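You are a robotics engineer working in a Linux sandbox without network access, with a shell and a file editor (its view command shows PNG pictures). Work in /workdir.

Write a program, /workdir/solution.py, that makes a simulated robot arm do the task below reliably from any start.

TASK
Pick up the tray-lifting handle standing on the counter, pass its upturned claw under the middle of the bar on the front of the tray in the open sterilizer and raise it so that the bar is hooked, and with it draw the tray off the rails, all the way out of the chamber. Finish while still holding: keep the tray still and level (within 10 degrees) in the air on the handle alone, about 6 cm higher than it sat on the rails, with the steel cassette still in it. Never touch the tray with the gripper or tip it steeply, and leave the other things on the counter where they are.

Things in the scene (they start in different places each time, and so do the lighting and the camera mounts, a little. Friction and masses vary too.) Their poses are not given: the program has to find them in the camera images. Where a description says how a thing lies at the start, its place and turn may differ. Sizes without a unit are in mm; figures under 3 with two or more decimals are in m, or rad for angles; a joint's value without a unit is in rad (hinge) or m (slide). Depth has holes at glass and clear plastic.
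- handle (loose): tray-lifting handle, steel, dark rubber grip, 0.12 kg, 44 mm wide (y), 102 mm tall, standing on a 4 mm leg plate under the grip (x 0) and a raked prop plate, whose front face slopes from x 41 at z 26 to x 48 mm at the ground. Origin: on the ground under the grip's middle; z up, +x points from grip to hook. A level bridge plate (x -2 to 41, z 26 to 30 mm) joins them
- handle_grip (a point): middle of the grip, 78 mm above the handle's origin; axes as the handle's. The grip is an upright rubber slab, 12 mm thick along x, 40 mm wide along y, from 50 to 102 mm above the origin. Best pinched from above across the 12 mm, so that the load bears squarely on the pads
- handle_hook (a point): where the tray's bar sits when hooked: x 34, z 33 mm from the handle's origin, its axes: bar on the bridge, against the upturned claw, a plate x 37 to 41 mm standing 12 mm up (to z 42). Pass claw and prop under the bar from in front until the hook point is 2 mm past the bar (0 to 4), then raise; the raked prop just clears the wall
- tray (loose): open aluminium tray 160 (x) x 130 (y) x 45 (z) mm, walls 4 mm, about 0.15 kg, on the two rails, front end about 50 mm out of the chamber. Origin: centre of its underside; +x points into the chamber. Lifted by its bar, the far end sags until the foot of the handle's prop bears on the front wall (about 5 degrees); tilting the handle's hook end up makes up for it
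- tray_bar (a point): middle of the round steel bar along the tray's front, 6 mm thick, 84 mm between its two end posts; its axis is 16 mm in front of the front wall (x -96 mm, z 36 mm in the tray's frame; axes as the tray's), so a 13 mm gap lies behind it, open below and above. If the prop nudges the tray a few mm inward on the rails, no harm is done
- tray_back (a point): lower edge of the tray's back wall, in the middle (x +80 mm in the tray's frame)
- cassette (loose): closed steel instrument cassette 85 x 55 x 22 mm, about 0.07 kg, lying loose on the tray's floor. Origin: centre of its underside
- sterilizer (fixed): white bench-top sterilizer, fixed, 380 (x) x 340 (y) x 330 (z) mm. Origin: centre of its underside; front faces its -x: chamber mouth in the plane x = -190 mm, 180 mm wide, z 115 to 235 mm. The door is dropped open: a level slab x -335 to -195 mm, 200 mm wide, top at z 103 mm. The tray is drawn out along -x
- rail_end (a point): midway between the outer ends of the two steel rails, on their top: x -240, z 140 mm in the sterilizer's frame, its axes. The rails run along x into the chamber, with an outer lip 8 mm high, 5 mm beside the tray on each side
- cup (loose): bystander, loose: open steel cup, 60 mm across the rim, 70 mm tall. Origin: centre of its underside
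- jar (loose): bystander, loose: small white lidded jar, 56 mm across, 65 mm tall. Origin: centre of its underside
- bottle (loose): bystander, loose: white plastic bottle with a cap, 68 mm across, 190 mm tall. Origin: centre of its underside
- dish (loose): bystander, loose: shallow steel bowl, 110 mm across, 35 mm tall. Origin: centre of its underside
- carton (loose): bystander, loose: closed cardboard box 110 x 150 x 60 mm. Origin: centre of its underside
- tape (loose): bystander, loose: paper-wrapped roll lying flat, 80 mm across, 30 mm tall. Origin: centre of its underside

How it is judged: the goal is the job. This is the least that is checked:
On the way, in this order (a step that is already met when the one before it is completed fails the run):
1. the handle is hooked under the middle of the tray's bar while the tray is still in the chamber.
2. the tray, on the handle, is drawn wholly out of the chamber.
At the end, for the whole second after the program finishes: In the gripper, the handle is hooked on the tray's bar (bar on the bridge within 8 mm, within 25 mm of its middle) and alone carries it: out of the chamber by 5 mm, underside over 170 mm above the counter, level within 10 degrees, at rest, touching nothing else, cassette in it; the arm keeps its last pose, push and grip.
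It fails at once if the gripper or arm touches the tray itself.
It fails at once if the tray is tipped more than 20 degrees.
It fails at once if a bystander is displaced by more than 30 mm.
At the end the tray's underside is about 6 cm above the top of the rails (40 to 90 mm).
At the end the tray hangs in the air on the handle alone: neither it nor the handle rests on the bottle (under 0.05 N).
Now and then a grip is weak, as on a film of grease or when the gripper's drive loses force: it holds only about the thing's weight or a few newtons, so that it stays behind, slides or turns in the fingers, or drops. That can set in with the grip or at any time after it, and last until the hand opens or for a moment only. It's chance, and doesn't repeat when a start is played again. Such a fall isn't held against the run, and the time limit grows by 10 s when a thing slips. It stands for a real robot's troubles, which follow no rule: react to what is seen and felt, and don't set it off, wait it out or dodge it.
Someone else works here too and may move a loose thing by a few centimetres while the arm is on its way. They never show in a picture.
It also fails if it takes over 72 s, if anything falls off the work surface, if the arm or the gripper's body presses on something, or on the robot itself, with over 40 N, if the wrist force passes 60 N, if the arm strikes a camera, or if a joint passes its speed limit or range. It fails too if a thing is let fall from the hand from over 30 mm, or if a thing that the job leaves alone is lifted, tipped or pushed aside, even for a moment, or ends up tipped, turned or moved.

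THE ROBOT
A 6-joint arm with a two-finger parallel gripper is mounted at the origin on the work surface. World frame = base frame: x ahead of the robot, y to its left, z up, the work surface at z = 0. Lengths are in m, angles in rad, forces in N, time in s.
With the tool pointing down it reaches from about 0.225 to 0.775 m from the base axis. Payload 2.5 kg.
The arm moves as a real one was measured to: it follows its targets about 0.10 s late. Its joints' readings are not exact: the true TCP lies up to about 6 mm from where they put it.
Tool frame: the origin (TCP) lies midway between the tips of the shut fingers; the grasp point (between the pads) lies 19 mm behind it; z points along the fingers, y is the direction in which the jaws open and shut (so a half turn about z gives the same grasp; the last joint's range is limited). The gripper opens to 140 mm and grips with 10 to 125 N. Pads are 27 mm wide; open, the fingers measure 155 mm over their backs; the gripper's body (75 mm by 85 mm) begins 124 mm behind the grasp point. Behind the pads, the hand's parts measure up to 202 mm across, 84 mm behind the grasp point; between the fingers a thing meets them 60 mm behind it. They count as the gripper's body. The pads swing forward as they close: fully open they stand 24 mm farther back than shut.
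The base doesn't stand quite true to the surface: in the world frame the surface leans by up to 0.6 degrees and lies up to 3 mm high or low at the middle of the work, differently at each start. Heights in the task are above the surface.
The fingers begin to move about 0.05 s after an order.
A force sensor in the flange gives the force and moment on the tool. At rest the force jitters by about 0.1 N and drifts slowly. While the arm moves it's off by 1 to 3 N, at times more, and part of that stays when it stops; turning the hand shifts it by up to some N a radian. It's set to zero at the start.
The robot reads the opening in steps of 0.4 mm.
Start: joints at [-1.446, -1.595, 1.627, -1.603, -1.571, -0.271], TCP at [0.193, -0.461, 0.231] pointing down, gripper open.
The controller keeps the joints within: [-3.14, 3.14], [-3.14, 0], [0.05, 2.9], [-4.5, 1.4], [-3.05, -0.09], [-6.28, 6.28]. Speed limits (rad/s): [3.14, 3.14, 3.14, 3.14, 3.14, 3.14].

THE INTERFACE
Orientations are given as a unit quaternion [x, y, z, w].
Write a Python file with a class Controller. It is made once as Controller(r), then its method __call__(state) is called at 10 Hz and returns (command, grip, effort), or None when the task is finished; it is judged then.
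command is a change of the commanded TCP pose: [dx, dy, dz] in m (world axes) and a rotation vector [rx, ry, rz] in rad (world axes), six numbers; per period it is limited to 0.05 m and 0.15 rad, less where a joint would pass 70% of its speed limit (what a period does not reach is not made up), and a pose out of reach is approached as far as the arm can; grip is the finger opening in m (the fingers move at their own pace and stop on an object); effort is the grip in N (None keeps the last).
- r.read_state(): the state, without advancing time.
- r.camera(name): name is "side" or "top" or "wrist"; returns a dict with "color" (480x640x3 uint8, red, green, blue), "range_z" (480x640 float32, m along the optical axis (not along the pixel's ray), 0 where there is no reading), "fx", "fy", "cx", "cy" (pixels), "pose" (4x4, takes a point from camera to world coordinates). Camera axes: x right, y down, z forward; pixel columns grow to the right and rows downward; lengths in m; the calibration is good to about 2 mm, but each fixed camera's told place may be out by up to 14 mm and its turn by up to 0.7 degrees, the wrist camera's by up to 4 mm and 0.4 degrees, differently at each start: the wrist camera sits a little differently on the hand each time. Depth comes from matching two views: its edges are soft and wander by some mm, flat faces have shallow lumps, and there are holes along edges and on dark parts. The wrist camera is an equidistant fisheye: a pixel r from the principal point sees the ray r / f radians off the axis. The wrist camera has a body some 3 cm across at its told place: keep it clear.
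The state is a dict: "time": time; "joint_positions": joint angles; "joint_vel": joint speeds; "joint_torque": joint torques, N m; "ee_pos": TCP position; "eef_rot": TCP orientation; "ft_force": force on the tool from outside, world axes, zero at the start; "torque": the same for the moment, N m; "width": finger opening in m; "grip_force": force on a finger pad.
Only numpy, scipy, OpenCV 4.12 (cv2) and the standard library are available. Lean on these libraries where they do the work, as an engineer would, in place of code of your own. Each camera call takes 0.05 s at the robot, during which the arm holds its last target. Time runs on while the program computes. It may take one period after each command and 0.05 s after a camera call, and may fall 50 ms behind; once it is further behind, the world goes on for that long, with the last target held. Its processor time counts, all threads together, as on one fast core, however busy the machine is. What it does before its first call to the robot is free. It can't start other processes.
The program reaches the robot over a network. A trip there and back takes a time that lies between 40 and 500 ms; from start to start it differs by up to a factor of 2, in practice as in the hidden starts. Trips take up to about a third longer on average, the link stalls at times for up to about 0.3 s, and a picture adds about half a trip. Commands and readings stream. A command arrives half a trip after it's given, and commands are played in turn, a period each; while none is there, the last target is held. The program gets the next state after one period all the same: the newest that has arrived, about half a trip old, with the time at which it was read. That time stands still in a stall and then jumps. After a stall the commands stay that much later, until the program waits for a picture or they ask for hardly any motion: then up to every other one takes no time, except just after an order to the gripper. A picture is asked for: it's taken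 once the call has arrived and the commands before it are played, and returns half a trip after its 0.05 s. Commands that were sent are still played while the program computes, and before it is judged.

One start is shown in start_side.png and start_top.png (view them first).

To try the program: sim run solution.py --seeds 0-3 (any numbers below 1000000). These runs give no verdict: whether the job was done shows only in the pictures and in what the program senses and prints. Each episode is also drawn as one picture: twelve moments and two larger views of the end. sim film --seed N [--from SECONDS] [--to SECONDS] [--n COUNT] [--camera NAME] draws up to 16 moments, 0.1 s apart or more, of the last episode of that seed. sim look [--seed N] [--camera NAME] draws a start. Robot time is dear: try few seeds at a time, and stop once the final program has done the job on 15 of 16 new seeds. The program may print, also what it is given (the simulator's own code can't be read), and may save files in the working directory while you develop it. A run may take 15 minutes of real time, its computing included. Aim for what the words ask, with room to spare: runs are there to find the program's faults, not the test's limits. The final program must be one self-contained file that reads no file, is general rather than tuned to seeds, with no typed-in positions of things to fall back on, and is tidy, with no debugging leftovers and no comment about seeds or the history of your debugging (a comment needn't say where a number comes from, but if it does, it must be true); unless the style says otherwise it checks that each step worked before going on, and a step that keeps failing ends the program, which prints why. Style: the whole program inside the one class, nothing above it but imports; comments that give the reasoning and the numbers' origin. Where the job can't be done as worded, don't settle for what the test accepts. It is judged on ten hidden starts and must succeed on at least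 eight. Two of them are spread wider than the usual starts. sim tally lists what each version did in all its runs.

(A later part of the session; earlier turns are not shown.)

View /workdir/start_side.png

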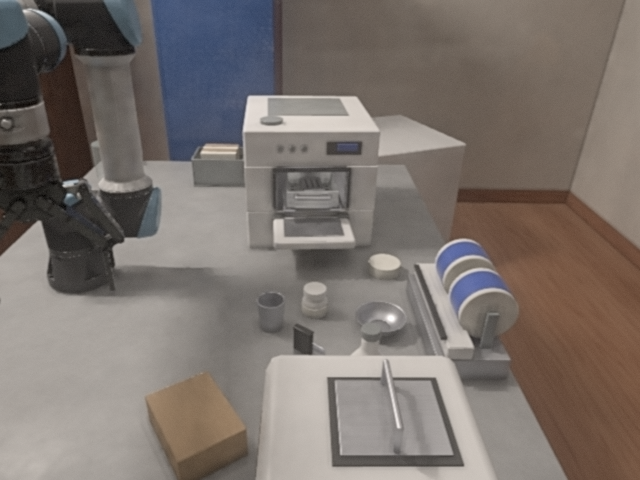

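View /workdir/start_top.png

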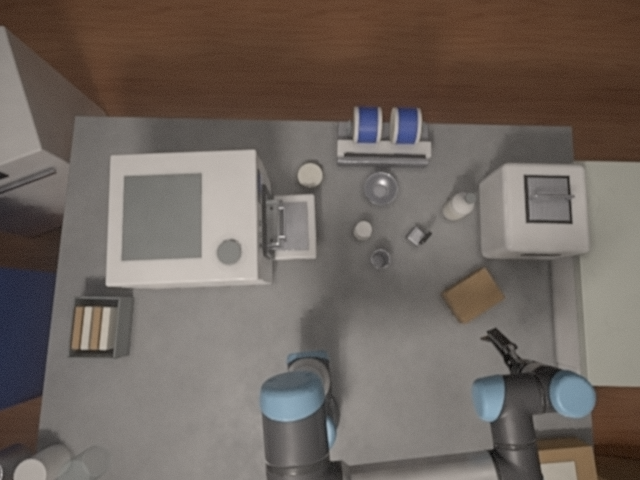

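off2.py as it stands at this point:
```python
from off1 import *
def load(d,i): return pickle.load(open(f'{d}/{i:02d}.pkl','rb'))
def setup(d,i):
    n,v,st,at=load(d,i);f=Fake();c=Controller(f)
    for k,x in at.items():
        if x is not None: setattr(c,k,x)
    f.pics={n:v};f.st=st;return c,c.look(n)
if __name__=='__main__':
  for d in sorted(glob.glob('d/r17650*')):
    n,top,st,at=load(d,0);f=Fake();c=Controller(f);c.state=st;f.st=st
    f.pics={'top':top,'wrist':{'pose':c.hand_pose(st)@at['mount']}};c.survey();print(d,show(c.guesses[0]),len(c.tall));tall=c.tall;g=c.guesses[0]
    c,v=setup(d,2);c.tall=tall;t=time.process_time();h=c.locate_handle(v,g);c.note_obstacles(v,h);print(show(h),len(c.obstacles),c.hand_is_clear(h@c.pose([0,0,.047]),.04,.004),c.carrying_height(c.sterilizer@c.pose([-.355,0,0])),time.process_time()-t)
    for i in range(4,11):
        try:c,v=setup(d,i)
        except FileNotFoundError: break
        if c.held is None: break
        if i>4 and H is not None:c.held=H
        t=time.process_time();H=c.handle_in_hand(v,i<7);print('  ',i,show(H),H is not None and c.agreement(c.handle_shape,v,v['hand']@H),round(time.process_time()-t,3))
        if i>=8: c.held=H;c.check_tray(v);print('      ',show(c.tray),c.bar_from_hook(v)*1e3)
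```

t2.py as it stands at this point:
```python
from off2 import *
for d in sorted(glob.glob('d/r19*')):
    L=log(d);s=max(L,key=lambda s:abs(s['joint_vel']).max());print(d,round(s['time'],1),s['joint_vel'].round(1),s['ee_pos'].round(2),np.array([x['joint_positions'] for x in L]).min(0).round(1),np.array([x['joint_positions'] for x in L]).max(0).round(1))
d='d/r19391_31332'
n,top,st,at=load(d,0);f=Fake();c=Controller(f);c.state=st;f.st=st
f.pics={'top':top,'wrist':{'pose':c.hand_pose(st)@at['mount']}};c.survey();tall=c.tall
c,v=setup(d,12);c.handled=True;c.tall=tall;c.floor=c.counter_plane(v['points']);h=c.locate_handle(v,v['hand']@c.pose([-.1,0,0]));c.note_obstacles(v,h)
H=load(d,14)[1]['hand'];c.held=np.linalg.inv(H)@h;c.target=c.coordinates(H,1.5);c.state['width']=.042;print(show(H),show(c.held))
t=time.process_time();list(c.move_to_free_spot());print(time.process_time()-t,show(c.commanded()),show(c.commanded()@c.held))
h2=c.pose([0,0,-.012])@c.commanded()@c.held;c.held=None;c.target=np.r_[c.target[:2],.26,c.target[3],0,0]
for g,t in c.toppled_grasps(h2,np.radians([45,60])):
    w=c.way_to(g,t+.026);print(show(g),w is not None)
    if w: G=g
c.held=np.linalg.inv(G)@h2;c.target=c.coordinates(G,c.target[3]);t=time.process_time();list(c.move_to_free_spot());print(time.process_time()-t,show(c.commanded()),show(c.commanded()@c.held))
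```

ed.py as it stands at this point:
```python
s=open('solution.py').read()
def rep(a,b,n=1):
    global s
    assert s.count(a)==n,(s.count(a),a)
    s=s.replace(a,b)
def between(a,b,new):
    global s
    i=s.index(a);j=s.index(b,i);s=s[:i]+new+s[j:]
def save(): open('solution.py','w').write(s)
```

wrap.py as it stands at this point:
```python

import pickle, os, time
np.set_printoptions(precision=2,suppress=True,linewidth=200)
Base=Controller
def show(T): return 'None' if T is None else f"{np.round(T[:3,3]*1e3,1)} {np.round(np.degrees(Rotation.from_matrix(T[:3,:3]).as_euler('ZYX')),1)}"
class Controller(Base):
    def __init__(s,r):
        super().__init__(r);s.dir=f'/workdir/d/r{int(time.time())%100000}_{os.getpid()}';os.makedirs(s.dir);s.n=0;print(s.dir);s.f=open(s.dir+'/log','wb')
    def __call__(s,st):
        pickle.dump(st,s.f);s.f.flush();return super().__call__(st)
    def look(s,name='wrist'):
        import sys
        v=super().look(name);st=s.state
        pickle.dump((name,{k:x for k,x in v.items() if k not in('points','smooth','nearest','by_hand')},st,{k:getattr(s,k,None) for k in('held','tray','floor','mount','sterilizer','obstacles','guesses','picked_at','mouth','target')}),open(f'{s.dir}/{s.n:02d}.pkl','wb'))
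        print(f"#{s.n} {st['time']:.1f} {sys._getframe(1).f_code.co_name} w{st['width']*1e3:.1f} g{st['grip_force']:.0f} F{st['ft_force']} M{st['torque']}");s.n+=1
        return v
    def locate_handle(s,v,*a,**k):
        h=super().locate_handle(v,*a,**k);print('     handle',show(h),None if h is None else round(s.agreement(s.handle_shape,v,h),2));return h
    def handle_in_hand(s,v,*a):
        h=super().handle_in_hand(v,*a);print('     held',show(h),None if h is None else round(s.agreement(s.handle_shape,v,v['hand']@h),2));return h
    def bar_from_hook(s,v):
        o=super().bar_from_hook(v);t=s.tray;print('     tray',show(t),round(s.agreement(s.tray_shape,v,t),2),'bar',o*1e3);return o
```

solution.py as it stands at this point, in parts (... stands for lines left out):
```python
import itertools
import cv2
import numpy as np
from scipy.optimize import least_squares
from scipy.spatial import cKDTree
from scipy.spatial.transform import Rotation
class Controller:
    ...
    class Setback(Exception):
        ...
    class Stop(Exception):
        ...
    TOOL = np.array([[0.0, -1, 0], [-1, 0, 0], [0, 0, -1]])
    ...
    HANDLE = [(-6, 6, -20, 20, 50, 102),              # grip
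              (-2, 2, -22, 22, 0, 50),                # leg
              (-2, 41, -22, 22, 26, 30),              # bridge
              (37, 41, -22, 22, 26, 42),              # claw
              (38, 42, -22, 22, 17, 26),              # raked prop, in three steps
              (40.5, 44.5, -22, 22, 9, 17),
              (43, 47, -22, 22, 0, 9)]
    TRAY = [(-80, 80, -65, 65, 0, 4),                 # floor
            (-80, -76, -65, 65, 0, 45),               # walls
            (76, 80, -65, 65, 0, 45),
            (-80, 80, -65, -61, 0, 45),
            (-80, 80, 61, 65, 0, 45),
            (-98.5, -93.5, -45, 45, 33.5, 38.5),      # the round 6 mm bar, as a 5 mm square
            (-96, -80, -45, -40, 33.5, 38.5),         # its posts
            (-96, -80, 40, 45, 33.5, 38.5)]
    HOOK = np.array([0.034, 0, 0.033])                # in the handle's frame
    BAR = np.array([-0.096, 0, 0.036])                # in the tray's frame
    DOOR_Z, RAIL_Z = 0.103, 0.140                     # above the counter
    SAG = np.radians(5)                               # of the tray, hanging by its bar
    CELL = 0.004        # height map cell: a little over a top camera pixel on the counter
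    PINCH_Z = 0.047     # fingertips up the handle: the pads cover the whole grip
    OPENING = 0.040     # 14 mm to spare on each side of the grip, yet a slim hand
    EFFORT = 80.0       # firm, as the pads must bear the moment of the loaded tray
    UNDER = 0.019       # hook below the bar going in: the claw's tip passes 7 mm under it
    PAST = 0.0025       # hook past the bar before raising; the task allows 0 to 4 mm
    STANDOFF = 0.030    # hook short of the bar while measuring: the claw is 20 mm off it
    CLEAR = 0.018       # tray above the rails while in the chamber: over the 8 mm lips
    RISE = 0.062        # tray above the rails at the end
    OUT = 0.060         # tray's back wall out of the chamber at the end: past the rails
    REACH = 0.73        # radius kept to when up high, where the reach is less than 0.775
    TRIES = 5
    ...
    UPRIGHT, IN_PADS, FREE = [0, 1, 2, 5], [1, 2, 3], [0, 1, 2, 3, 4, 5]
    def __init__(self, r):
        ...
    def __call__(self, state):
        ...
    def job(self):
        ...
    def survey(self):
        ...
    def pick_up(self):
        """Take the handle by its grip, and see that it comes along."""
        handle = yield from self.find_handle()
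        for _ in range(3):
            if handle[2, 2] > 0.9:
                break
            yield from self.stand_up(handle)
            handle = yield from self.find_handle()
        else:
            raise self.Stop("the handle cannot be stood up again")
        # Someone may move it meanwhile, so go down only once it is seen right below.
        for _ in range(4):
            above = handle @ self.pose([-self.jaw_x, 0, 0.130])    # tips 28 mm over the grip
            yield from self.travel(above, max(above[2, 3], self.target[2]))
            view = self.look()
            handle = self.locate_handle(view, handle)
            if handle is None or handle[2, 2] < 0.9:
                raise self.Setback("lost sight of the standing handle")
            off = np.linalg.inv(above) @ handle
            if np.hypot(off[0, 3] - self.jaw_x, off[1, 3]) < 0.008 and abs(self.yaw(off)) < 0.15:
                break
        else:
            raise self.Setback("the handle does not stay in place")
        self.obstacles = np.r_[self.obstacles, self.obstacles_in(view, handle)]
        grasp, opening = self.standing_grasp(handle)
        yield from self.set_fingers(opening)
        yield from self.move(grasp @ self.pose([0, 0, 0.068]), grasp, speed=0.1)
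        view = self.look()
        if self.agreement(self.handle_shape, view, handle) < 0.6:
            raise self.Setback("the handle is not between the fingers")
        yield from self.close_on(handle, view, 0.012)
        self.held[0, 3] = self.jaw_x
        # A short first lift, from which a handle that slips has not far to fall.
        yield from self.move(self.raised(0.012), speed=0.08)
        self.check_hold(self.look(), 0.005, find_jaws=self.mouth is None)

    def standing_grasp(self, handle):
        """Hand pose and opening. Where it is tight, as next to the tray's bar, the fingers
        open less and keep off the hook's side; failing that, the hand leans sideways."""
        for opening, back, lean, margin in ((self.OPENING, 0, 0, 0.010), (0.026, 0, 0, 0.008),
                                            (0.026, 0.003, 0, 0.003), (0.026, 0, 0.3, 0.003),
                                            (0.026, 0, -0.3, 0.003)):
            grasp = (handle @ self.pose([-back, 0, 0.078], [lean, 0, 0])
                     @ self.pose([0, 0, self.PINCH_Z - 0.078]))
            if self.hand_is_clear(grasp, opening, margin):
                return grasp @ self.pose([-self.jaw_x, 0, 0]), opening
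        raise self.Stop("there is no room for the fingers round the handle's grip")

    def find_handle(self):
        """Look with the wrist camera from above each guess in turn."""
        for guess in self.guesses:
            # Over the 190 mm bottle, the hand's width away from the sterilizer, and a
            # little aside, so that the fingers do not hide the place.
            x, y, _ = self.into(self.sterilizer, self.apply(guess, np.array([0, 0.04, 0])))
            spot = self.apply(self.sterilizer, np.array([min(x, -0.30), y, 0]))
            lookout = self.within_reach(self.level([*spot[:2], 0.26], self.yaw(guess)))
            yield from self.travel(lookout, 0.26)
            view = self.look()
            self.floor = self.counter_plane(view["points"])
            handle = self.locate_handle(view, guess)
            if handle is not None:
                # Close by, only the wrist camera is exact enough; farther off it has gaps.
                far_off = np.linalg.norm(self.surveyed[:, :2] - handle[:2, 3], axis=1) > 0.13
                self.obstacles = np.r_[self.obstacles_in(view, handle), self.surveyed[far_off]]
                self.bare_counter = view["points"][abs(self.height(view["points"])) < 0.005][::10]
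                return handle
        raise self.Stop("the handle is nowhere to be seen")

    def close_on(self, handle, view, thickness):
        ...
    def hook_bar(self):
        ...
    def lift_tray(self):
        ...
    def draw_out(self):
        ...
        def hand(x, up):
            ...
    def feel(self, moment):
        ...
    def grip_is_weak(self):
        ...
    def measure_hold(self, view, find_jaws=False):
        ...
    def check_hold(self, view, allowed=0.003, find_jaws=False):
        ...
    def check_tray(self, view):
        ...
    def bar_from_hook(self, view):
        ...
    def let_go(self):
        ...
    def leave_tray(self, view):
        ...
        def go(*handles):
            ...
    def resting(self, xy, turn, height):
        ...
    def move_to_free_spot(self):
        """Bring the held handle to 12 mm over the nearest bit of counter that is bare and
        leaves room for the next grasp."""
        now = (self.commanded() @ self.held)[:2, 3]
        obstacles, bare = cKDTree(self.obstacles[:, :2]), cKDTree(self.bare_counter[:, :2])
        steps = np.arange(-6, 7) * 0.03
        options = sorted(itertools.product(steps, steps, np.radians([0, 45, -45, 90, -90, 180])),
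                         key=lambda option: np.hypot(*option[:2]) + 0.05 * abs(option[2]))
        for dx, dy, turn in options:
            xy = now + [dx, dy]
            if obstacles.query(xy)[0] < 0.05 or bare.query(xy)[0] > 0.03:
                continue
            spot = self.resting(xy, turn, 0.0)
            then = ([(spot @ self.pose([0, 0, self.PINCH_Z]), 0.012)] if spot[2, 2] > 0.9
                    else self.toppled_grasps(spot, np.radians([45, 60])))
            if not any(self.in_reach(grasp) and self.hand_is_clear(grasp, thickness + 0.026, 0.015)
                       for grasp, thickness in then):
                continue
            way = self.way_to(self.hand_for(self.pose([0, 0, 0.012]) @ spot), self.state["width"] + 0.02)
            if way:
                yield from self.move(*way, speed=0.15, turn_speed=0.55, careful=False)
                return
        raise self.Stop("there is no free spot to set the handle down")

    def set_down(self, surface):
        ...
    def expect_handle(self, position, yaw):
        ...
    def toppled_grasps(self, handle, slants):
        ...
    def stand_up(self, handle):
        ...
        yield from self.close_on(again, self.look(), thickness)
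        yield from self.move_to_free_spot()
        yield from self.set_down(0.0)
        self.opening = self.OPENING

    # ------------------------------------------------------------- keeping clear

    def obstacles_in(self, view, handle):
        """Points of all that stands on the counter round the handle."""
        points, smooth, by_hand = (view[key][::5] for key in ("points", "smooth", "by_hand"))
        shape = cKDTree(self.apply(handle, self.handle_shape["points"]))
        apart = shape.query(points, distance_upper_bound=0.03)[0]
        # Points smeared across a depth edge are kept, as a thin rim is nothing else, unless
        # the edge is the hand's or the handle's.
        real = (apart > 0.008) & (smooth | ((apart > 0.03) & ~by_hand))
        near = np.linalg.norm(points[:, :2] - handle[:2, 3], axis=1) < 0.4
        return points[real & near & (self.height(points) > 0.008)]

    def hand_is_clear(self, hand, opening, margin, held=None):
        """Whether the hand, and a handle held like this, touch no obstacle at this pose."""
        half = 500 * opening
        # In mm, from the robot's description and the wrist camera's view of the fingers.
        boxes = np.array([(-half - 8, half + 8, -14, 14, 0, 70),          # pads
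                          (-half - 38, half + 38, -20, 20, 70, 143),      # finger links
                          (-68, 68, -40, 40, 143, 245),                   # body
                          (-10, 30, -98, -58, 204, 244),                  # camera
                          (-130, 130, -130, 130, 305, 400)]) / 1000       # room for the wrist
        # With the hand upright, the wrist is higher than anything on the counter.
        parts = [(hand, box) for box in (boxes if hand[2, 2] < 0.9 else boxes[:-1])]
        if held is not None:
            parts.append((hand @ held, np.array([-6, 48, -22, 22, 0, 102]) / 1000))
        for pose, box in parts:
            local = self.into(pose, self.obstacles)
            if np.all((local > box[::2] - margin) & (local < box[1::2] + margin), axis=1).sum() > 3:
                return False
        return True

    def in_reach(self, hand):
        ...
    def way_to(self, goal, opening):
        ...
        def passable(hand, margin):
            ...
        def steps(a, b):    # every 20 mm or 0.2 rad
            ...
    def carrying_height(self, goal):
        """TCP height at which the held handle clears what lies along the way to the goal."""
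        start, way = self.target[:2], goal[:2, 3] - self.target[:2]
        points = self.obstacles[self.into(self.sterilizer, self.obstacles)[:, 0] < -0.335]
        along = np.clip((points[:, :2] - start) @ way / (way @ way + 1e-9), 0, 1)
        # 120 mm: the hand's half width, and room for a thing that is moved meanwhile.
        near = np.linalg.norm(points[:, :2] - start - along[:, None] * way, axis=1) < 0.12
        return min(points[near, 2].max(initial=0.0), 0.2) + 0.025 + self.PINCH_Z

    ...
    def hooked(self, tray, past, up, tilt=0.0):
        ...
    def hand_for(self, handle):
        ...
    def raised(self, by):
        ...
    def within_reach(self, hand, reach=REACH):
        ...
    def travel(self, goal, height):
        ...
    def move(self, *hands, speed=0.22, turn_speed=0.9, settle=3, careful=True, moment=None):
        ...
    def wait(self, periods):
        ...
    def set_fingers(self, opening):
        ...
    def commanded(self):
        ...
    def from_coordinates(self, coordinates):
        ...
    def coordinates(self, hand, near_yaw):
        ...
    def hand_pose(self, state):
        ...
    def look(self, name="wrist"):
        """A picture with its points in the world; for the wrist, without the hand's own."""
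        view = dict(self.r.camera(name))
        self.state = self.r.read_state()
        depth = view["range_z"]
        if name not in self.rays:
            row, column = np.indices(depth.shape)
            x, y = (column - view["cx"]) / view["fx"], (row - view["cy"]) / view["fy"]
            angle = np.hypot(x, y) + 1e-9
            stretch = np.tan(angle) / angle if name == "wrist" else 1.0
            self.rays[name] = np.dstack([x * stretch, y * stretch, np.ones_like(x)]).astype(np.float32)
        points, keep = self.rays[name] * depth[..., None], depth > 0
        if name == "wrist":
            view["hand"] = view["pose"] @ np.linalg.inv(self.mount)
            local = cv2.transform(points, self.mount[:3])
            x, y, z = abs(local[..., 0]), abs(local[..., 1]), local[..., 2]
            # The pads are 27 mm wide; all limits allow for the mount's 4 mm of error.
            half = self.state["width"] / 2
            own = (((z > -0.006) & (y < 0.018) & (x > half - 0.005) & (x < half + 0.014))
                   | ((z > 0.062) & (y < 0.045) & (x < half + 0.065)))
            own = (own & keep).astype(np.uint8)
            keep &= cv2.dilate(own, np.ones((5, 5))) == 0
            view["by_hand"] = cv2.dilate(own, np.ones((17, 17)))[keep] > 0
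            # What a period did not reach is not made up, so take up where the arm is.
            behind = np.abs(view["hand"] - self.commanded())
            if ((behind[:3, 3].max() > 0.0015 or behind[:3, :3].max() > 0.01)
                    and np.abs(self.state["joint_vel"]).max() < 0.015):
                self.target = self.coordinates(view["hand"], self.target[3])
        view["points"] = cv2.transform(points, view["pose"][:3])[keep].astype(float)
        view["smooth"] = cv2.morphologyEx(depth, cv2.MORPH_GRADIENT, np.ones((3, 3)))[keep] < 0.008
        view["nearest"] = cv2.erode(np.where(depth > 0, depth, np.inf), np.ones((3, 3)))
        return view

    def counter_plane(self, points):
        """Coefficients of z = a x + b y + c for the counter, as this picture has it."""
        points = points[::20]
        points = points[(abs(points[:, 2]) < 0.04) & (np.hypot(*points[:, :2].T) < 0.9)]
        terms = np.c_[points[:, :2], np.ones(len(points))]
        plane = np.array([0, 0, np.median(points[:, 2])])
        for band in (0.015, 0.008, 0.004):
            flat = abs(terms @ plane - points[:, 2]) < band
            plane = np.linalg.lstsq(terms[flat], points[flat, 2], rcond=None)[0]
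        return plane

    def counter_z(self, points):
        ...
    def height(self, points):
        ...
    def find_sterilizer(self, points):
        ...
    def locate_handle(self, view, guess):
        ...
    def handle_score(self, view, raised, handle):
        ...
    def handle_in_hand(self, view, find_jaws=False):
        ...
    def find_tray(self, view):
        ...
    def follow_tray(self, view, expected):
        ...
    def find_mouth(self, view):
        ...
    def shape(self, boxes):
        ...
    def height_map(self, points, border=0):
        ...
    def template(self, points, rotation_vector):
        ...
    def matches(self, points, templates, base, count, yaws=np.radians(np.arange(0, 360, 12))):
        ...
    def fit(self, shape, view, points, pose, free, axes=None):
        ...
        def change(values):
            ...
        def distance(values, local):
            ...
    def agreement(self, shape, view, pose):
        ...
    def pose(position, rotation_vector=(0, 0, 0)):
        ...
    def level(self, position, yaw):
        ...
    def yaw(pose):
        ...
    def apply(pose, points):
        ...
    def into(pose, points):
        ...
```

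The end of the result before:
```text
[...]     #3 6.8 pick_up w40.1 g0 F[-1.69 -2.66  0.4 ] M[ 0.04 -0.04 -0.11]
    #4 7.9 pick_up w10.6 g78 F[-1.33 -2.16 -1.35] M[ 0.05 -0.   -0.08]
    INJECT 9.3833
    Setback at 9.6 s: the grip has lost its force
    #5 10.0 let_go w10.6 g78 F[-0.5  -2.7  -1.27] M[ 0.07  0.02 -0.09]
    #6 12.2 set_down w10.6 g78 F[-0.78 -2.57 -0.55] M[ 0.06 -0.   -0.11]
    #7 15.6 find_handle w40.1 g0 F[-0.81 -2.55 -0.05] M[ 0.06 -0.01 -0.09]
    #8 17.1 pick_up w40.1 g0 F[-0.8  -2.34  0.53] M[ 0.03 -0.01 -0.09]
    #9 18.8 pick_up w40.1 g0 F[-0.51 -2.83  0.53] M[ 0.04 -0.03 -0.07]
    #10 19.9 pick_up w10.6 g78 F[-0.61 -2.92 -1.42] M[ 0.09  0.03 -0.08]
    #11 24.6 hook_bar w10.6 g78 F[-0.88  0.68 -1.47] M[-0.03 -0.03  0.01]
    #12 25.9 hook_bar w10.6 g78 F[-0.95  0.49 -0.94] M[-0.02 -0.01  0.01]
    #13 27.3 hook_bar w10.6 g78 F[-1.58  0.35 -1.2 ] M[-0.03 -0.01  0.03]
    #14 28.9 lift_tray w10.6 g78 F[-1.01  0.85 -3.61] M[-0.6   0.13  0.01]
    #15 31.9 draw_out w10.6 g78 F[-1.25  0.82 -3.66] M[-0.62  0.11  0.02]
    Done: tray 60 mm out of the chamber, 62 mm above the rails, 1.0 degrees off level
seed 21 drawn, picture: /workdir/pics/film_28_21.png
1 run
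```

```bash
cd /workdir; head -12 out_a.txt | cut -c1-200; cat > t2.py <<'E'
from off2 import *
d='d/r19606_32597'
n,v,st,at=load(d,3);L=Controller.into(v['hand'],at['obstacles'])
cv2.imwrite('m.png',np.hstack([scat(L[L[:,2]>-.02],0,1,(-110,110),(-110,110),2,(0,200),2.2),scat(L[abs(L[:,1])<.04],0,2,(-110,110),(-60,160),1,(-30,30),2.2),np.pad(v['color'][...,::-1],((0,4),(0,0),(0,0)))]))
E
python3 t2.py
```

View /workdir/m.png

```text
seed 20: ran (34.96 s, 2.06 s of it while the program computed)
  peaks (forces smoothed over 0.04 s; joint_speed as a share of its limit): {'wrist_N': 3.87, 'joint_speed': 0.29}; upsets: ['handle was moved 26 mm at 2.1 s']
  printed:
    /workdir/d/r19606_32597
    #0 0.3 survey w139.9 g0 F[-0.16  0.05 -0.04] M[-0.   -0.    0.01]
    #1 3.2 find_handle w40.1 g0 F[ 2.16 -0.1   0.36] M[-0.01 -0.   -0.01]
         handle [ 526.9 -198.5   -0.9] [3.7 0.  0. ] 1.0
    #2 4.7 pick_up w40.1 g0 F[1.9  0.28 0.46] M[ 0.   -0.   -0.02]
         handle [ 525.8 -199.9   -0.7] [3.7 0.  0. ] 1.0
    #3 6.6 pick_up w26.1 g0 F[ 1.92 -0.08  0.81] M[ 0.01  0.01 -0.02]
    #4 7.6 pick_up w10.6 g78 F[ 1.88  0.09 -1.5 ] M[ 0.   -0.01 -0.03]
         held [  0.4   0.2 -47. ] [-0.   0.   0.8] 1.0
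```

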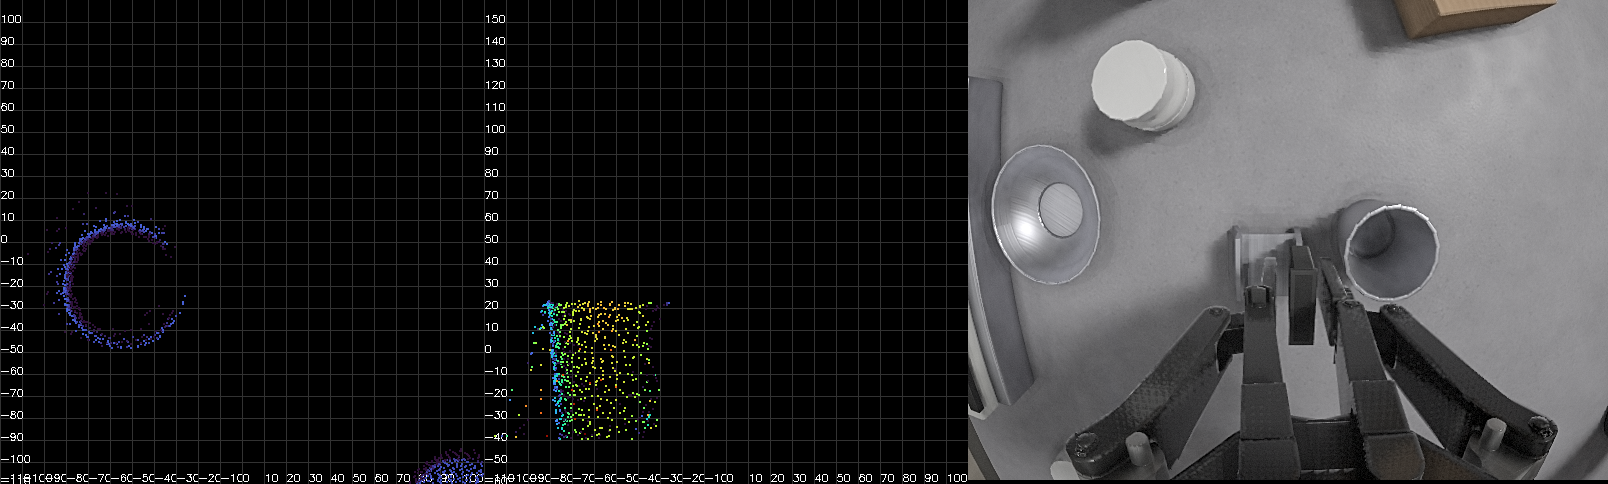

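```bash
cd /workdir; cat > t2.py <<'E'
from off2 import *
for d in sorted(glob.glob('d/r*')):
    try: held=load(d,5)[3]['held'];n,v,st,at=load(d,1)
    except Exception: continue
    P,ok=cloud(v,True);L=Controller.into(v['hand'],P[ok&(cv2.morphologyEx(v['range_z'],cv2.MORPH_GRADIENT,np.ones((3,3)))<.008)])
    o=[]
    for a,b in((.08,.1),(.09,.13)):
        x=L[(L[:,2]>a)&(L[:,2]<b)&(abs(L[:,1])<.03)&(abs(L[:,0])<.1),0];o.append(np.percentile(x,[3,97]).mean()*1e3)
    print(d,np.round(o,1),None if held is None else round(held[0,3]*1e3,1))
E
python3 t2.py
```

```text
d/r17650_3885 [-0.4 -0.8] -0.1
d/r17650_3889 [-0.   0.1] 0.0
d/r17650_3890 [2.9 3.2] 3.6
d/r17650_3895 [0.2 0. ] 0.5
d/r18189_9079 [0.2 0.5] 0.8
d/r18214_10051 [-0.5 -0.5] -0.4
d/r18251_11239 [-0.6 -0.8] -0.4
d/r18474_12799 [0.2 0.5] 0.2
d/r18535_14023 [-0.5 -0.5] -0.5
d/r18732_15616 [0.1 0.1] 0.3
d/r18732_15617 [0.4 0.3] -0.0
d/r18832_18277 [3.1 3. ] 3.1
d/r19027_20366 [0.2 0.1] 0.0
d/r19074_21559 [-0.6 -0.7] -1.5
d/r19074_21560 [2.7 2.9] 2.9
d/r19074_21561 [-1.5 -1.4] -2.4
d/r19074_21562 [0.6 0.7] 0.6
d/r19104_23406 [-0.5 -0.6] -0.6
d/r19104_23409 [3.7 3.8] 3.7
d/r19311_28289 [-0.7 -0.8] -1.4
d/r19311_28290 [0.6 0.7] 0.6
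d/r19391_31332 [-0.2 -0.4] -0.4
d/r19606_32597 [0.6 0.3] 0.4
d/r19661_1729 [0.2 0.4] -0.3
```

```bash
cd /workdir; python3 - <<'E'
from ed import *
between("    def standing_grasp","    def find_handle",'''    def standing_grasp(self, handle):
        """Hand pose and opening. Where it is tight, as next to the tray's bar, the fingers
        open less and keep off centre; failing that, they stay above the 70 mm cup, or lean."""
        options = [(self.OPENING, 0, self.PINCH_Z, 0, 0.010), (0.026, 0, self.PINCH_Z, 0, 0.008)]
        options += [(0.026, x, z, lean, 0.003) for x, z, lean in (
            (0, self.PINCH_Z, 0), (-0.003, self.PINCH_Z, 0), (0.003, self.PINCH_Z, 0),
            (0, 0.078, 0), (0, self.PINCH_Z, 0.3), (0, self.PINCH_Z, -0.3))]
        for opening, x, z, lean, margin in options:
            grasp = handle @ self.pose([x, 0, 0.078], [lean, 0, 0]) @ self.pose([0, 0, z - 0.078])
            if self.hand_is_clear(grasp, opening, margin):
                return grasp @ self.pose([-self.jaw_x, 0, 0]), opening
        raise self.Stop("there is no room for the fingers round the handle's grip")

''')
rep('''            handle = self.locate_handle(view, guess)
''','''            if self.picked_at is None:
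                self.jaw_x = self.middle_of_fingers(view)
            handle = self.locate_handle(view, guess)
''')
rep("find_jaws=self.mouth is None)",")")
rep("0.005, )","0.005)")
rep("+ 0.025 + self.PINCH_Z","+ 0.025 - self.held[2, 3]")
between("    def obstacles_in","    def hand_is_clear",'''    def obstacles_in(self, view, handle):
        """Points of all that stands on the counter round the handle."""
        points, kept = view["points"], view["kept"]
        shape = cKDTree(self.apply(handle, self.handle_shape["points"]))
        on_handle = shape.query(points, distance_upper_bound=0.007)[0] < 0.007
        # Points smeared across a depth edge are kept, as a thin rim is nothing else, unless
        # the edge is the hand's or the handle's.
        outline = np.zeros(kept.shape, np.uint8)
        outline[kept] = on_handle
        beside = cv2.dilate(outline, np.ones((9, 9))) | cv2.dilate(view["own"], np.ones((17, 17)))
        edge = cv2.morphologyEx(view["range_z"], cv2.MORPH_GRADIENT, np.ones((3, 3))) > 0.008
        points = points[~on_handle & ~(edge & (beside > 0))[kept]][::5]
        near = np.linalg.norm(points[:, :2] - handle[:2, 3], axis=1) < 0.4
        return points[near & (self.height(points) > 0.008)]

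''')
rep('''            own = (own & keep).astype(np.uint8)
            keep &= cv2.dilate(own, np.ones((5, 5))) == 0
            view["by_hand"] = cv2.dilate(own, np.ones((17, 17)))[keep] > 0
''','''            view["own"], view["in_hand"] = (own & keep).astype(np.uint8), local
            keep &= cv2.dilate(view["own"], np.ones((5, 5))) == 0
''')
rep('''        view["smooth"] = cv2.morphologyEx(depth, cv2.MORPH_GRADIENT, np.ones((3, 3)))[keep] < 0.008
''','''        view["kept"] = keep
''')
rep('''    def counter_plane(''','''    def middle_of_fingers(self, view):
        """The x midway between the fingers' links: 0 but for the error of the camera's mount."""
        smooth = cv2.morphologyEx(view["range_z"], cv2.MORPH_GRADIENT, np.ones((3, 3))) < 0.008
        x, y, z = view["in_hand"][smooth & (view["own"] > 0)].T
        return np.percentile(x[(abs(z - 0.09) < 0.01) & (abs(y) < 0.03)], [3, 97]).mean()

    def counter_plane(''')
rep('''            way = self.way_to(self.hand_for(self.pose([0, 0, 0.012]) @ spot), self.state["width"] + 0.02)
''','''            hand = self.hand_for(self.pose([0, 0, 0.012]) @ spot)
            way = self.way_to(hand, self.state["width"] + 0.02)
''')
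save()
E
sed -i "s/'smooth','nearest','by_hand')/'kept','nearest','own','in_hand')/" wrap.py
cat > t2.py <<'E'
from off2 import *
ims=[]
for d in sorted(glob.glob('d/r*')):
  for i in [2]+{'d/r18535_14023':[14],'d/r18251_11239':[11],'d/r18832_18277':[13]}.get(d,[]):
    c,v0=setup(d,i-1);c.picked_at=np.zeros(3);c.floor=c.counter_plane(v0['points']);h=c.locate_handle(v0,v0['hand']);O=c.obstacles_in(v0,h);fl=c.floor;j=c.middle_of_fingers(v0)
    c,v=setup(d,i);c.picked_at=np.zeros(3);c.floor=fl;h=c.locate_handle(v,v['hand']);t=time.process_time();c.obstacles=np.r_[O,c.obstacles_in(v,h)];t=time.process_time()-t
    g,o=c.standing_grasp(h);L=c.into(h,c.obstacles)
    print(d,i,round(j*1e3,1),round(t,2),o,show(np.linalg.inv(h)@g),'stray',np.all(abs(L-[0,0,.08])<[.04,.025,.045],axis=1).sum())
    if '19606' in d or i==13: ims.append(scat(L[L[:,2]>.04],0,1,(-110,110),(-110,110),2,(0,200),3))
cv2.imwrite('m.png',np.hstack(ims))
E
OMP_NUM_THREADS=1 python3 t2.py
```

View /workdir/m.png

```text
d/r17650_3885 2 -0.4 0.05 0.04 [ 0.  0. 47.] [0. 0. 0.] stray 0
d/r17650_3889 2 -0.0 0.04 0.04 [-0.  0. 47.] [0. 0. 0.] stray 0
d/r17650_3890 2 2.9 0.04 0.04 [ 0.  0. 47.] [-0.  0.  0.] stray 0
d/r17650_3895 2 0.2 0.04 0.04 [ 0. -0. 47.] [-0.  0.  0.] stray 0
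d/r18189_9079 2 0.2 0.04 0.04 [ 0.  0. 47.] [-0.  0.  0.] stray 0
d/r18214_10051 2 -0.5 0.05 0.04 [ 0.  0. 47.] [-0.  0.  0.] stray 0
d/r18251_11239 2 -0.6 0.04 0.04 [ 0.  0. 47.] [0. 0. 0.] stray 0
d/r18251_11239 11 -0.7 0.03 0.026 [ 0. -0. 47.] [0. 0. 0.] stray 38
d/r18474_12799 2 0.2 0.03 0.04 [ 0.  0. 47.] [-0.  0.  0.] stray 0
d/r18535_14023 2 -0.5 0.03 0.04 [ 0.  0. 47.] [0. 0. 0.] stray 0
d/r18535_14023 14 -0.6 0.03 0.04 [ 0.  0. 47.] [-0.  0.  0.] stray 0
d/r18732_15616 2 0.1 0.03 0.04 [ 0.  0. 47.] [0. 0. 0.] stray 0
d/r18732_15617 2 0.4 0.04 0.04 [ 0.  0. 47.] [-0.  0.  0.] stray 0
d/r18832_18277 2 3.1 0.03 0.04 [ 0. -0. 47.] [-0.  0.  0.] stray 0
d/r18832_18277 13 3.0 0.03 0.026 [-0. -0. 47.] [0. 0. 0.] stray 49
d/r19027_20366 2 0.2 0.03 0.04 [ 0. -0. 47.] [0. 0. 0.] stray 0
d/r19074_21559 2 -0.6 0.03 0.04 [ 0.  0. 47.] [-0.  0.  0.] stray 0
d/r19074_21560 2 2.7 0.03 0.04 [ 0.  0. 47.] [0. 0. 0.] stray 0
d/r19074_21561 2 -1.5 0.03 0.04 [-0.  0. 47.] [0. 0. 0.] stray 0
d/r19074_21562 2 0.6 0.03 0.04 [ 0.  0. 47.] [0. 0. 0.] stray 0
d/r19104_23406 2 -0.5 0.05 0.04 [-0.  0. 47.] [-0.  0.  0.] stray 0
d/r19104_23409 2 3.7 0.03 0.04 [ 0. -0. 47.] [0. 0. 0.] stray 0
d/r19311_28289 2 -0.7 0.05 0.04 [ 0.  0. 47.] [0. 0. 0.] stray 0
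d/r19311_28290 2 0.6 0.05 0.04 [ 0.  0. 47.] [-0.  0.  0.] stray 0
d/r19391_31332 2 -0.2 0.05 0.04 [-0.  0. 47.] [-0.  0.  0.] stray 0
d/r19606_32597 2 0.6 0.05 0.026 [ 0.  0. 47.] [0. 0. 0.] stray 67
d/r19661_1729 2 0.2 0.05 0.04 [-0.  0. 47.] [-0.  0.  0.] stray 0
```

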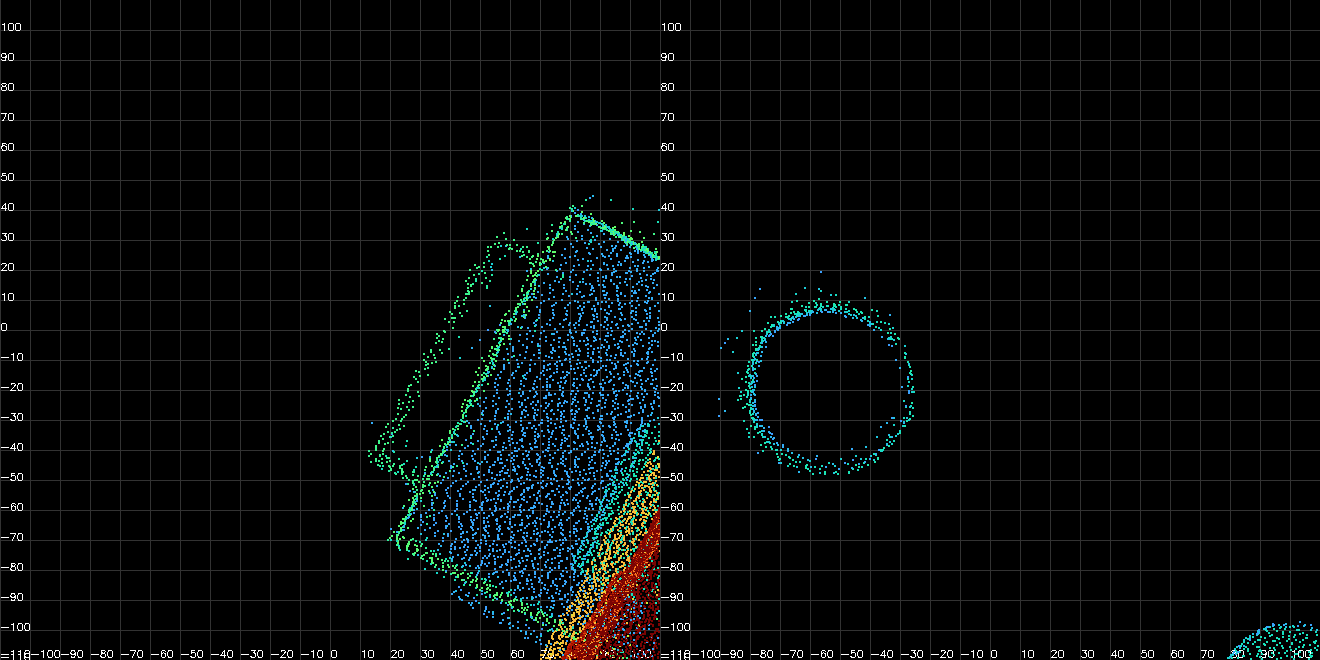

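```bash
cd /workdir; sim run solution.py --seeds 100-107 2>&1 | cut -c1-220
```

```text
seed 100: ran (20.27 s, 1.05 s of it while the program computed)
  peaks (forces smoothed over 0.04 s; joint_speed as a share of its limit): {'wrist_N': 3.79, 'joint_speed': 0.47}
  printed:
    Done: tray 60 mm out of the chamber, 62 mm above the rails, 0.9 degrees off level
seed 101: ran (18.82 s, 0.89 s of it while the program computed)
  peaks (forces smoothed over 0.04 s; joint_speed as a share of its limit): {'wrist_N': 3.75, 'joint_speed': 0.28}
  printed:
    Done: tray 61 mm out of the chamber, 61 mm above the rails, 0.2 degrees off level
seed 102: ran (22.29 s, 0.94 s of it while the program computed)
  peaks (forces smoothed over 0.04 s; joint_speed as a share of its limit): {'wrist_N': 3.93, 'joint_speed': 0.55}; upsets: ['handle was moved 26 mm at 5.1 s']
  printed:
    Done: tray 60 mm out of the chamber, 62 mm above the rails, 0.2 degrees off level
seed 103: ran (21.32 s, 1.04 s of it while the program computed)
  peaks (forces smoothed over 0.04 s; joint_speed as a share of its limit): {'wrist_N': 4.09, 'joint_speed': 0.48}; upsets: ['handle was moved 18 mm at 4.7 s']
  printed:
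    Done: tray 60 mm out of the chamber, 62 mm above the rails, 0.2 degrees off level
seed 104: ran (18.63 s, 0.83 s of it while the program computed)
  peaks (forces smoothed over 0.04 s; joint_speed as a share of its limit): {'wrist_N': 3.84, 'joint_speed': 0.23}
  printed:
    Done: tray 60 mm out of the chamber, 62 mm above the rails, 0.7 degrees off level
seed 105: ran (22.11 s, 1.1 s of it while the program computed)
  peaks (forces smoothed over 0.04 s; joint_speed as a share of its limit): {'wrist_N': 3.84, 'joint_speed': 0.46}; upsets: ['handle was moved 29 mm at 4.4 s']
  printed:
    Done: tray 61 mm out of the chamber, 62 mm above the rails, 0.6 degrees off level
seed 106: ran (21.72 s, 0.96 s of it while the program computed)
  peaks (forces smoothed over 0.04 s; joint_speed as a share of its limit): {'wrist_N': 3.94, 'joint_speed': 0.45}
  printed:
    Done: tray 61 mm out of the chamber, 62 mm above the rails, 0.1 degrees off level
seed 107: ran (18.67 s, 0.81 s of it while the program computed)
  peaks (forces smoothed over 0.04 s; joint_speed as a share of its limit): {'wrist_N': 3.58, 'joint_speed': 0.2}
  printed:
    Done: tray 60 mm out of the chamber, 62 mm above the rails, 0.5 degrees off level
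seed 100 drawn, picture: /workdir/pics/film_36_100.png
seed 101 drawn, picture: /workdir/pics/film_36_101.png
seed 102 drawn, picture: /workdir/pics/film_36_102.png
seed 103 drawn, picture: /workdir/pics/film_36_103.png
seed 104 drawn, picture: /workdir/pics/film_36_104.png
seed 105 drawn, picture: /workdir/pics/film_36_105.png
seed 106 drawn, picture: /workdir/pics/film_36_106.png
seed 107 drawn, picture: /workdir/pics/film_36_107.png
8 run
```

```bash
cd /workdir; sim run solution.py --seeds 108-115 2>&1 | cut -c1-220; python3 -c "
import cv2,glob,numpy as np
f=[sorted(glob.glob(f'pics/film_*_{s}.png'))[-1] for s in range(100,116)]
im=[cv2.resize(cv2.imread(x)[675:,:600],None,fx=.8,fy=.8) for x in f]
cv2.imwrite('m.png',np.vstack([np.hstack(im[i:i+4]) for i in range(0,16,4)]))"
```

View /workdir/m.png

```text
seed 108: ran (20.91 s, 1.07 s of it while the program computed)
  peaks (forces smoothed over 0.04 s; joint_speed as a share of its limit): {'wrist_N': 4.47, 'joint_speed': 0.31}; upsets: ['handle was moved 27 mm at 3.7 s']
  printed:
    Done: tray 61 mm out of the chamber, 61 mm above the rails, 0.1 degrees off level
seed 109: ran (21.85 s, 0.92 s of it while the program computed)
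  peaks (forces smoothed over 0.04 s; joint_speed as a share of its limit): {'wrist_N': 3.76, 'joint_speed': 0.41}
  printed:
    Done: tray 60 mm out of the chamber, 61 mm above the rails, 0.1 degrees off level
seed 110: ran (22.34 s, 0.84 s of it while the program computed)
  peaks (forces smoothed over 0.04 s; joint_speed as a share of its limit): {'wrist_N': 3.97, 'joint_speed': 0.58}
  printed:
    Done: tray 60 mm out of the chamber, 62 mm above the rails, 0.4 degrees off level
seed 111: ran (23.37 s, 0.99 s of it while the program computed)
  peaks (forces smoothed over 0.04 s; joint_speed as a share of its limit): {'wrist_N': 4.08, 'joint_speed': 0.43}
  printed:
    Done: tray 61 mm out of the chamber, 62 mm above the rails, 0.5 degrees off level
seed 112: ran (27.17 s, 1.11 s of it while the program computed)
  peaks (forces smoothed over 0.04 s; joint_speed as a share of its limit): {'wrist_N': 4.46, 'joint_speed': 0.19}
  printed:
    Setback at 6.9 s: the grip has lost its force
    Done: tray 60 mm out of the chamber, 61 mm above the rails, 0.2 degrees off level
seed 113: ran (18.51 s, 0.89 s of it while the program computed)
  peaks (forces smoothed over 0.04 s; joint_speed as a share of its limit): {'wrist_N': 3.62, 'joint_speed': 0.2}
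  printed:
    Done: tray 60 mm out of the chamber, 62 mm above the rails, 0.7 degrees off level
seed 114: ran (18.48 s, 0.92 s of it while the program computed)
  peaks (forces smoothed over 0.04 s; joint_speed as a share of its limit): {'wrist_N': 3.66, 'joint_speed': 0.23}
  printed:
    Done: tray 61 mm out of the chamber, 62 mm above the rails, 0.2 degrees off level
seed 115: ran (20.76 s, 0.88 s of it while the program computed)
  peaks (forces smoothed over 0.04 s; joint_speed as a share of its limit): {'wrist_N': 3.76, 'joint_speed': 0.4}
  printed:
    Done: tray 60 mm out of the chamber, 62 mm above the rails, 0.2 degrees off level
seed 108 drawn, picture: /workdir/pics/film_44_108.png
seed 109 drawn, picture: /workdir/pics/film_44_109.png
seed 110 drawn, picture: /workdir/pics/film_44_110.png
seed 111 drawn, picture: /workdir/pics/film_44_111.png
seed 112 drawn, picture: /workdir/pics/film_44_112.png
seed 113 drawn, picture: /workdir/pics/film_44_113.png
seed 114 drawn, picture: /workdir/pics/film_44_114.png
seed 115 drawn, picture: /workdir/pics/film_44_115.png
8 run
```

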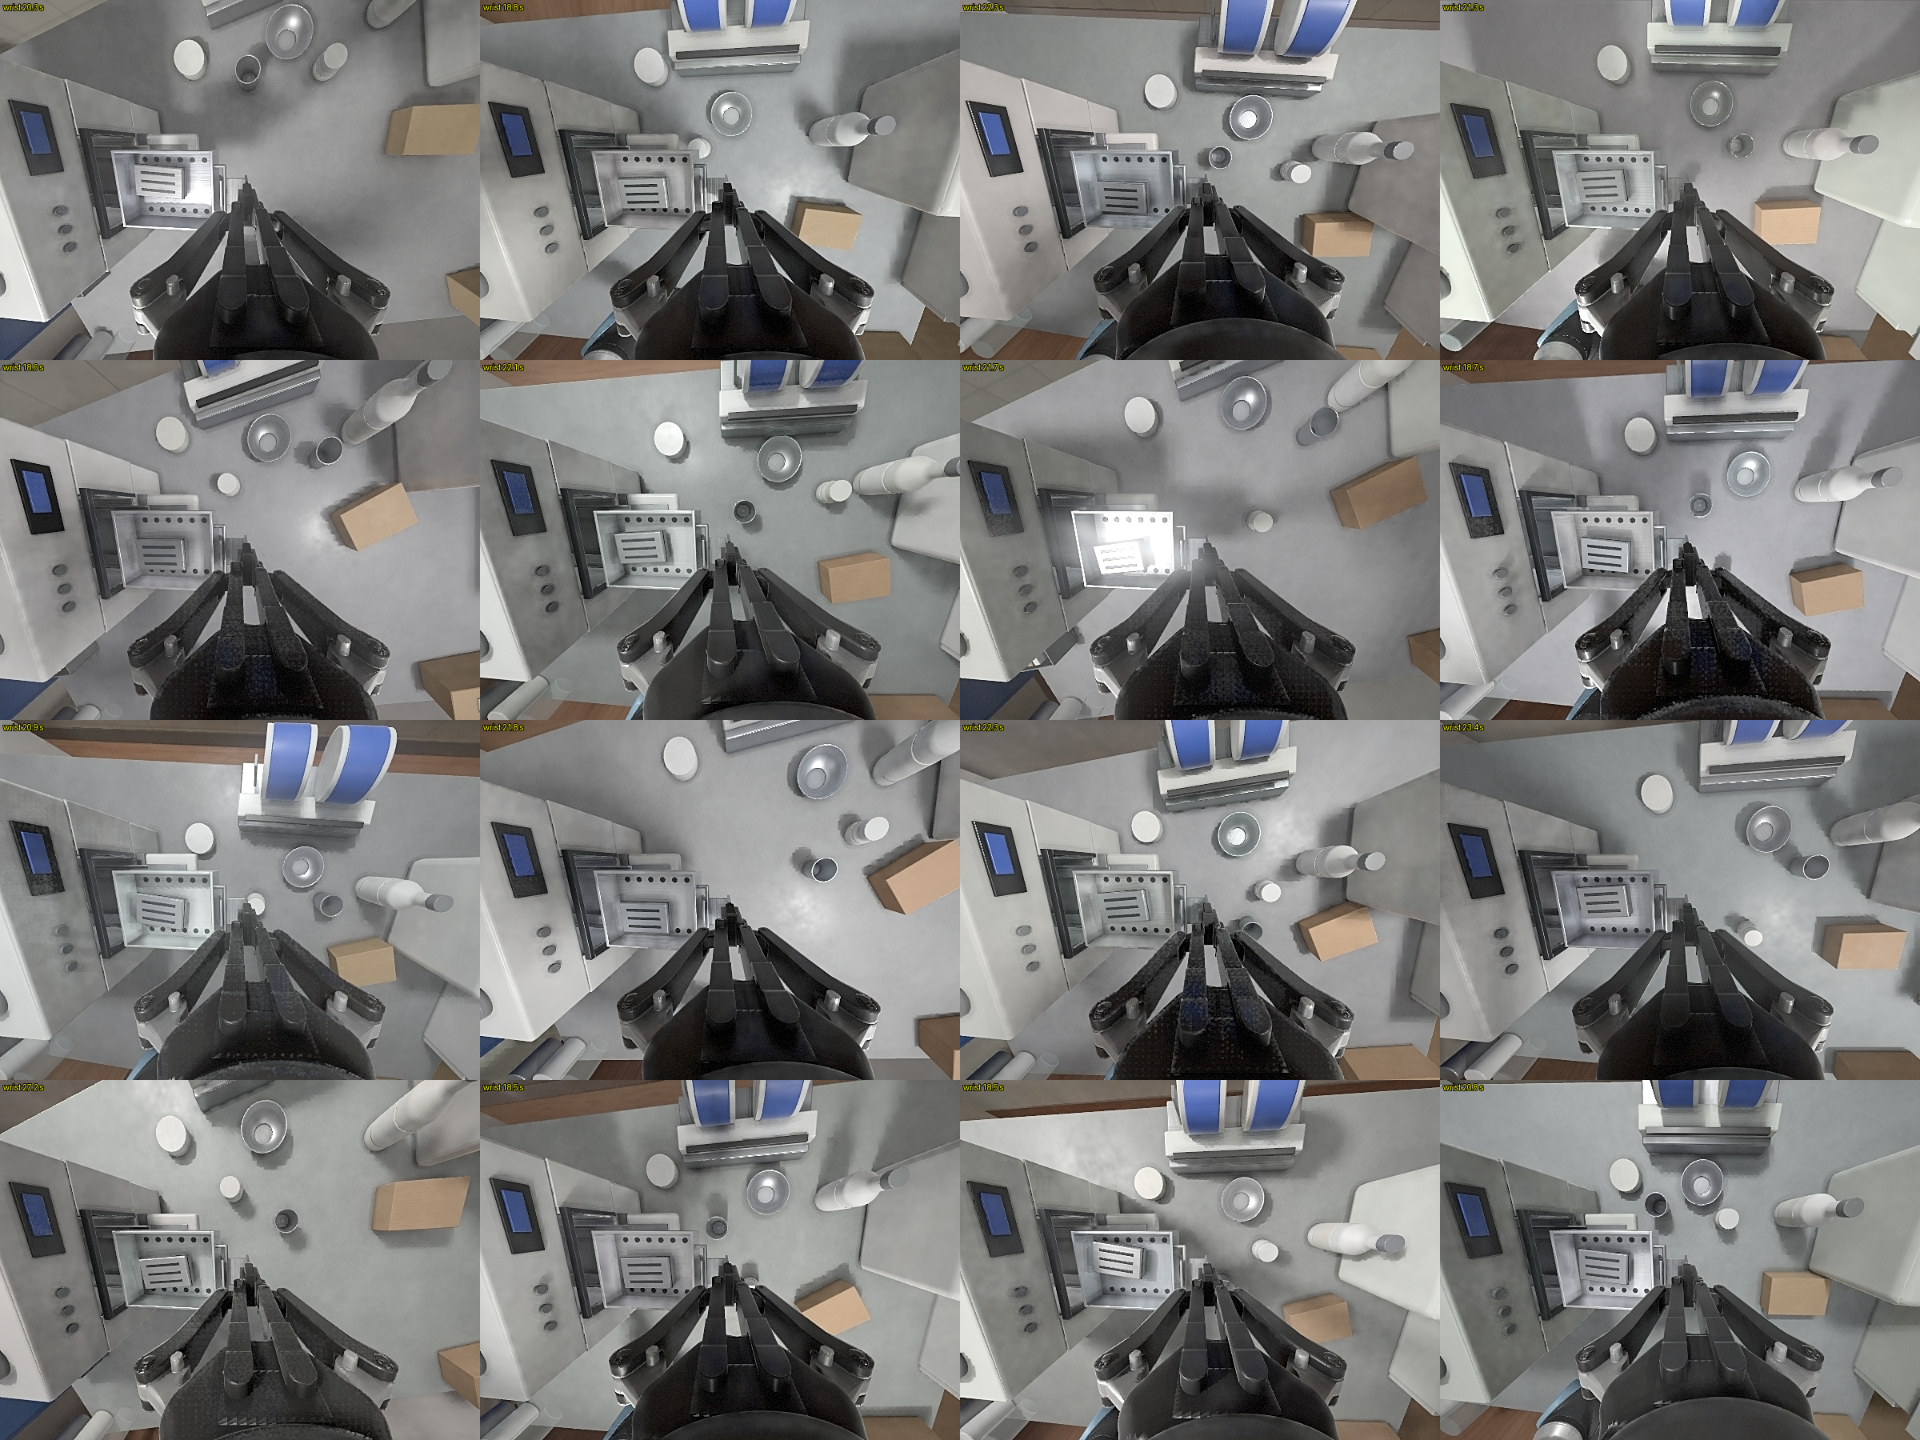

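```bash
cd /workdir; cat > t2.py <<'E'
from off2 import *
for d,i in (('d/r19391_31332',12),('d/r19311_28289',6),('d/r19311_28290',6),('d/r18732_15616',6),('d/r18189_9079',6),('d/r19027_20366',11)):
    n,top,st,at=load(d,0);f=Fake();c=Controller(f);c.state=st;f.st=st
    f.pics={'top':top,'wrist':{'pose':c.hand_pose(st)@at['mount']}};c.survey();S=c.surveyed
    c,v=setup(d,i);c.surveyed=S;c.picked_at=np.zeros(3);c.guesses=load(d,i)[3]['guesses'][:1]
    c.travel=lambda *a:iter(());g=c.find_handle()
    try:
        while True: next(g)
    except StopIteration as e: h=e.value
    out=[]
    for k in range(3):
        G=[(g,t) for g,t in c.toppled_grasps(h,[np.radians(45),np.radians(60),max(np.arccos(h[2,2]),1.22)]) if c.way_to(g,t+.026) or c.way_to(g,t+.014)]
        if not G: out.append('no grasp');break
        g,t=G[0];c.held=np.linalg.inv(g)@h;c.target=c.coordinates(g,c.target[3]);c.state['width']=t;t0=time.process_time()
        try:list(c.move_to_free_spot())
        except c.Stop as e: out.append(str(e));break
        h=c.pose([0,0,-.012])@c.commanded()@c.held;c.held=None;c.target=np.r_[c.target[:2],.26,c.target[3],0,0];out.append(('standing' if h[2,2]>.9 else 'moved',round(time.process_time()-t0,1)))
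        if h[2,2]>.9:break
    print(d,out)
E
OMP_NUM_THREADS=1 python3 t2.py; grep -n -i "seed\|debug\|todo\|open(" solution.py; sim tally | tail -25
```

```text
d/r19391_31332 [('moved', 0.8), ('standing', 0.1)]
d/r19311_28289 [('moved', 0.1), ('standing', 0.6)]
d/r19311_28290 [('moved', 0.1), ('standing', 0.3)]
d/r18732_15616 [('standing', 1.3)]
d/r18189_9079 [('moved', 0.1), ('standing', 1.5)]
d/r19027_20366 ['no grasp']
versions 1-5: 10 runs
version 6, inj_c.py: 1 runs, on seeds 6; peak wrist force 4 N, highest fall 27 mm, largest shift of a thing to be left alone 0 mm
version 7, inj_a.py: 1 runs, on seeds 4; peak wrist force 3 N, highest fall 110 mm, largest shift of a thing to be left alone 5 mm
version 8, inj_b.py: 1 runs, on seeds 5; peak wrist force 4 N, highest fall 1 mm, largest shift of a thing to be left alone 0 mm
version 9, inj_a.py: 2 runs, on seeds 3-4; peak wrist force 60 N, highest fall 122 mm, largest shift of a thing to be left alone 6 mm
version 10, inj_b.py: 1 runs, on seeds 1; peak wrist force 5 N, highest fall 25 mm, largest shift of a thing to be left alone 0 mm
version 11, inj_a.py: 1 runs, on seeds 3; peak wrist force 3 N, highest fall 121 mm, largest shift of a thing to be left alone 5 mm
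version 12, dev.py: 6 runs, on seeds 10-15; peak wrist force 4 N, highest fall 0 mm, largest shift of a thing to be left alone 0 mm
version 13, inj_a.py: 2 runs, on seeds 11-12; peak wrist force 9 N, highest fall 133 mm, largest shift of a thing to be left alone 0 mm
version 14, inj_b.py: 1 runs, on seeds 14; peak wrist force 4 N, highest fall 35 mm, largest shift of a thing to be left alone 0 mm
version 15, inj_a.py: 1 runs, on seeds 20; peak wrist force 4 N, highest fall 0 mm, largest shift of a thing to be left alone 0 mm
version 16, inj_b.py: 1 runs, on seeds 21; peak wrist force 4 N, highest fall 0 mm, largest shift of a thing to be left alone 0 mm
version 17, solution.py as it stands: 16 runs, on seeds 100-115; peak wrist force 4 N, highest fall 0 mm, largest shift of a thing to be left alone 0 mm
```

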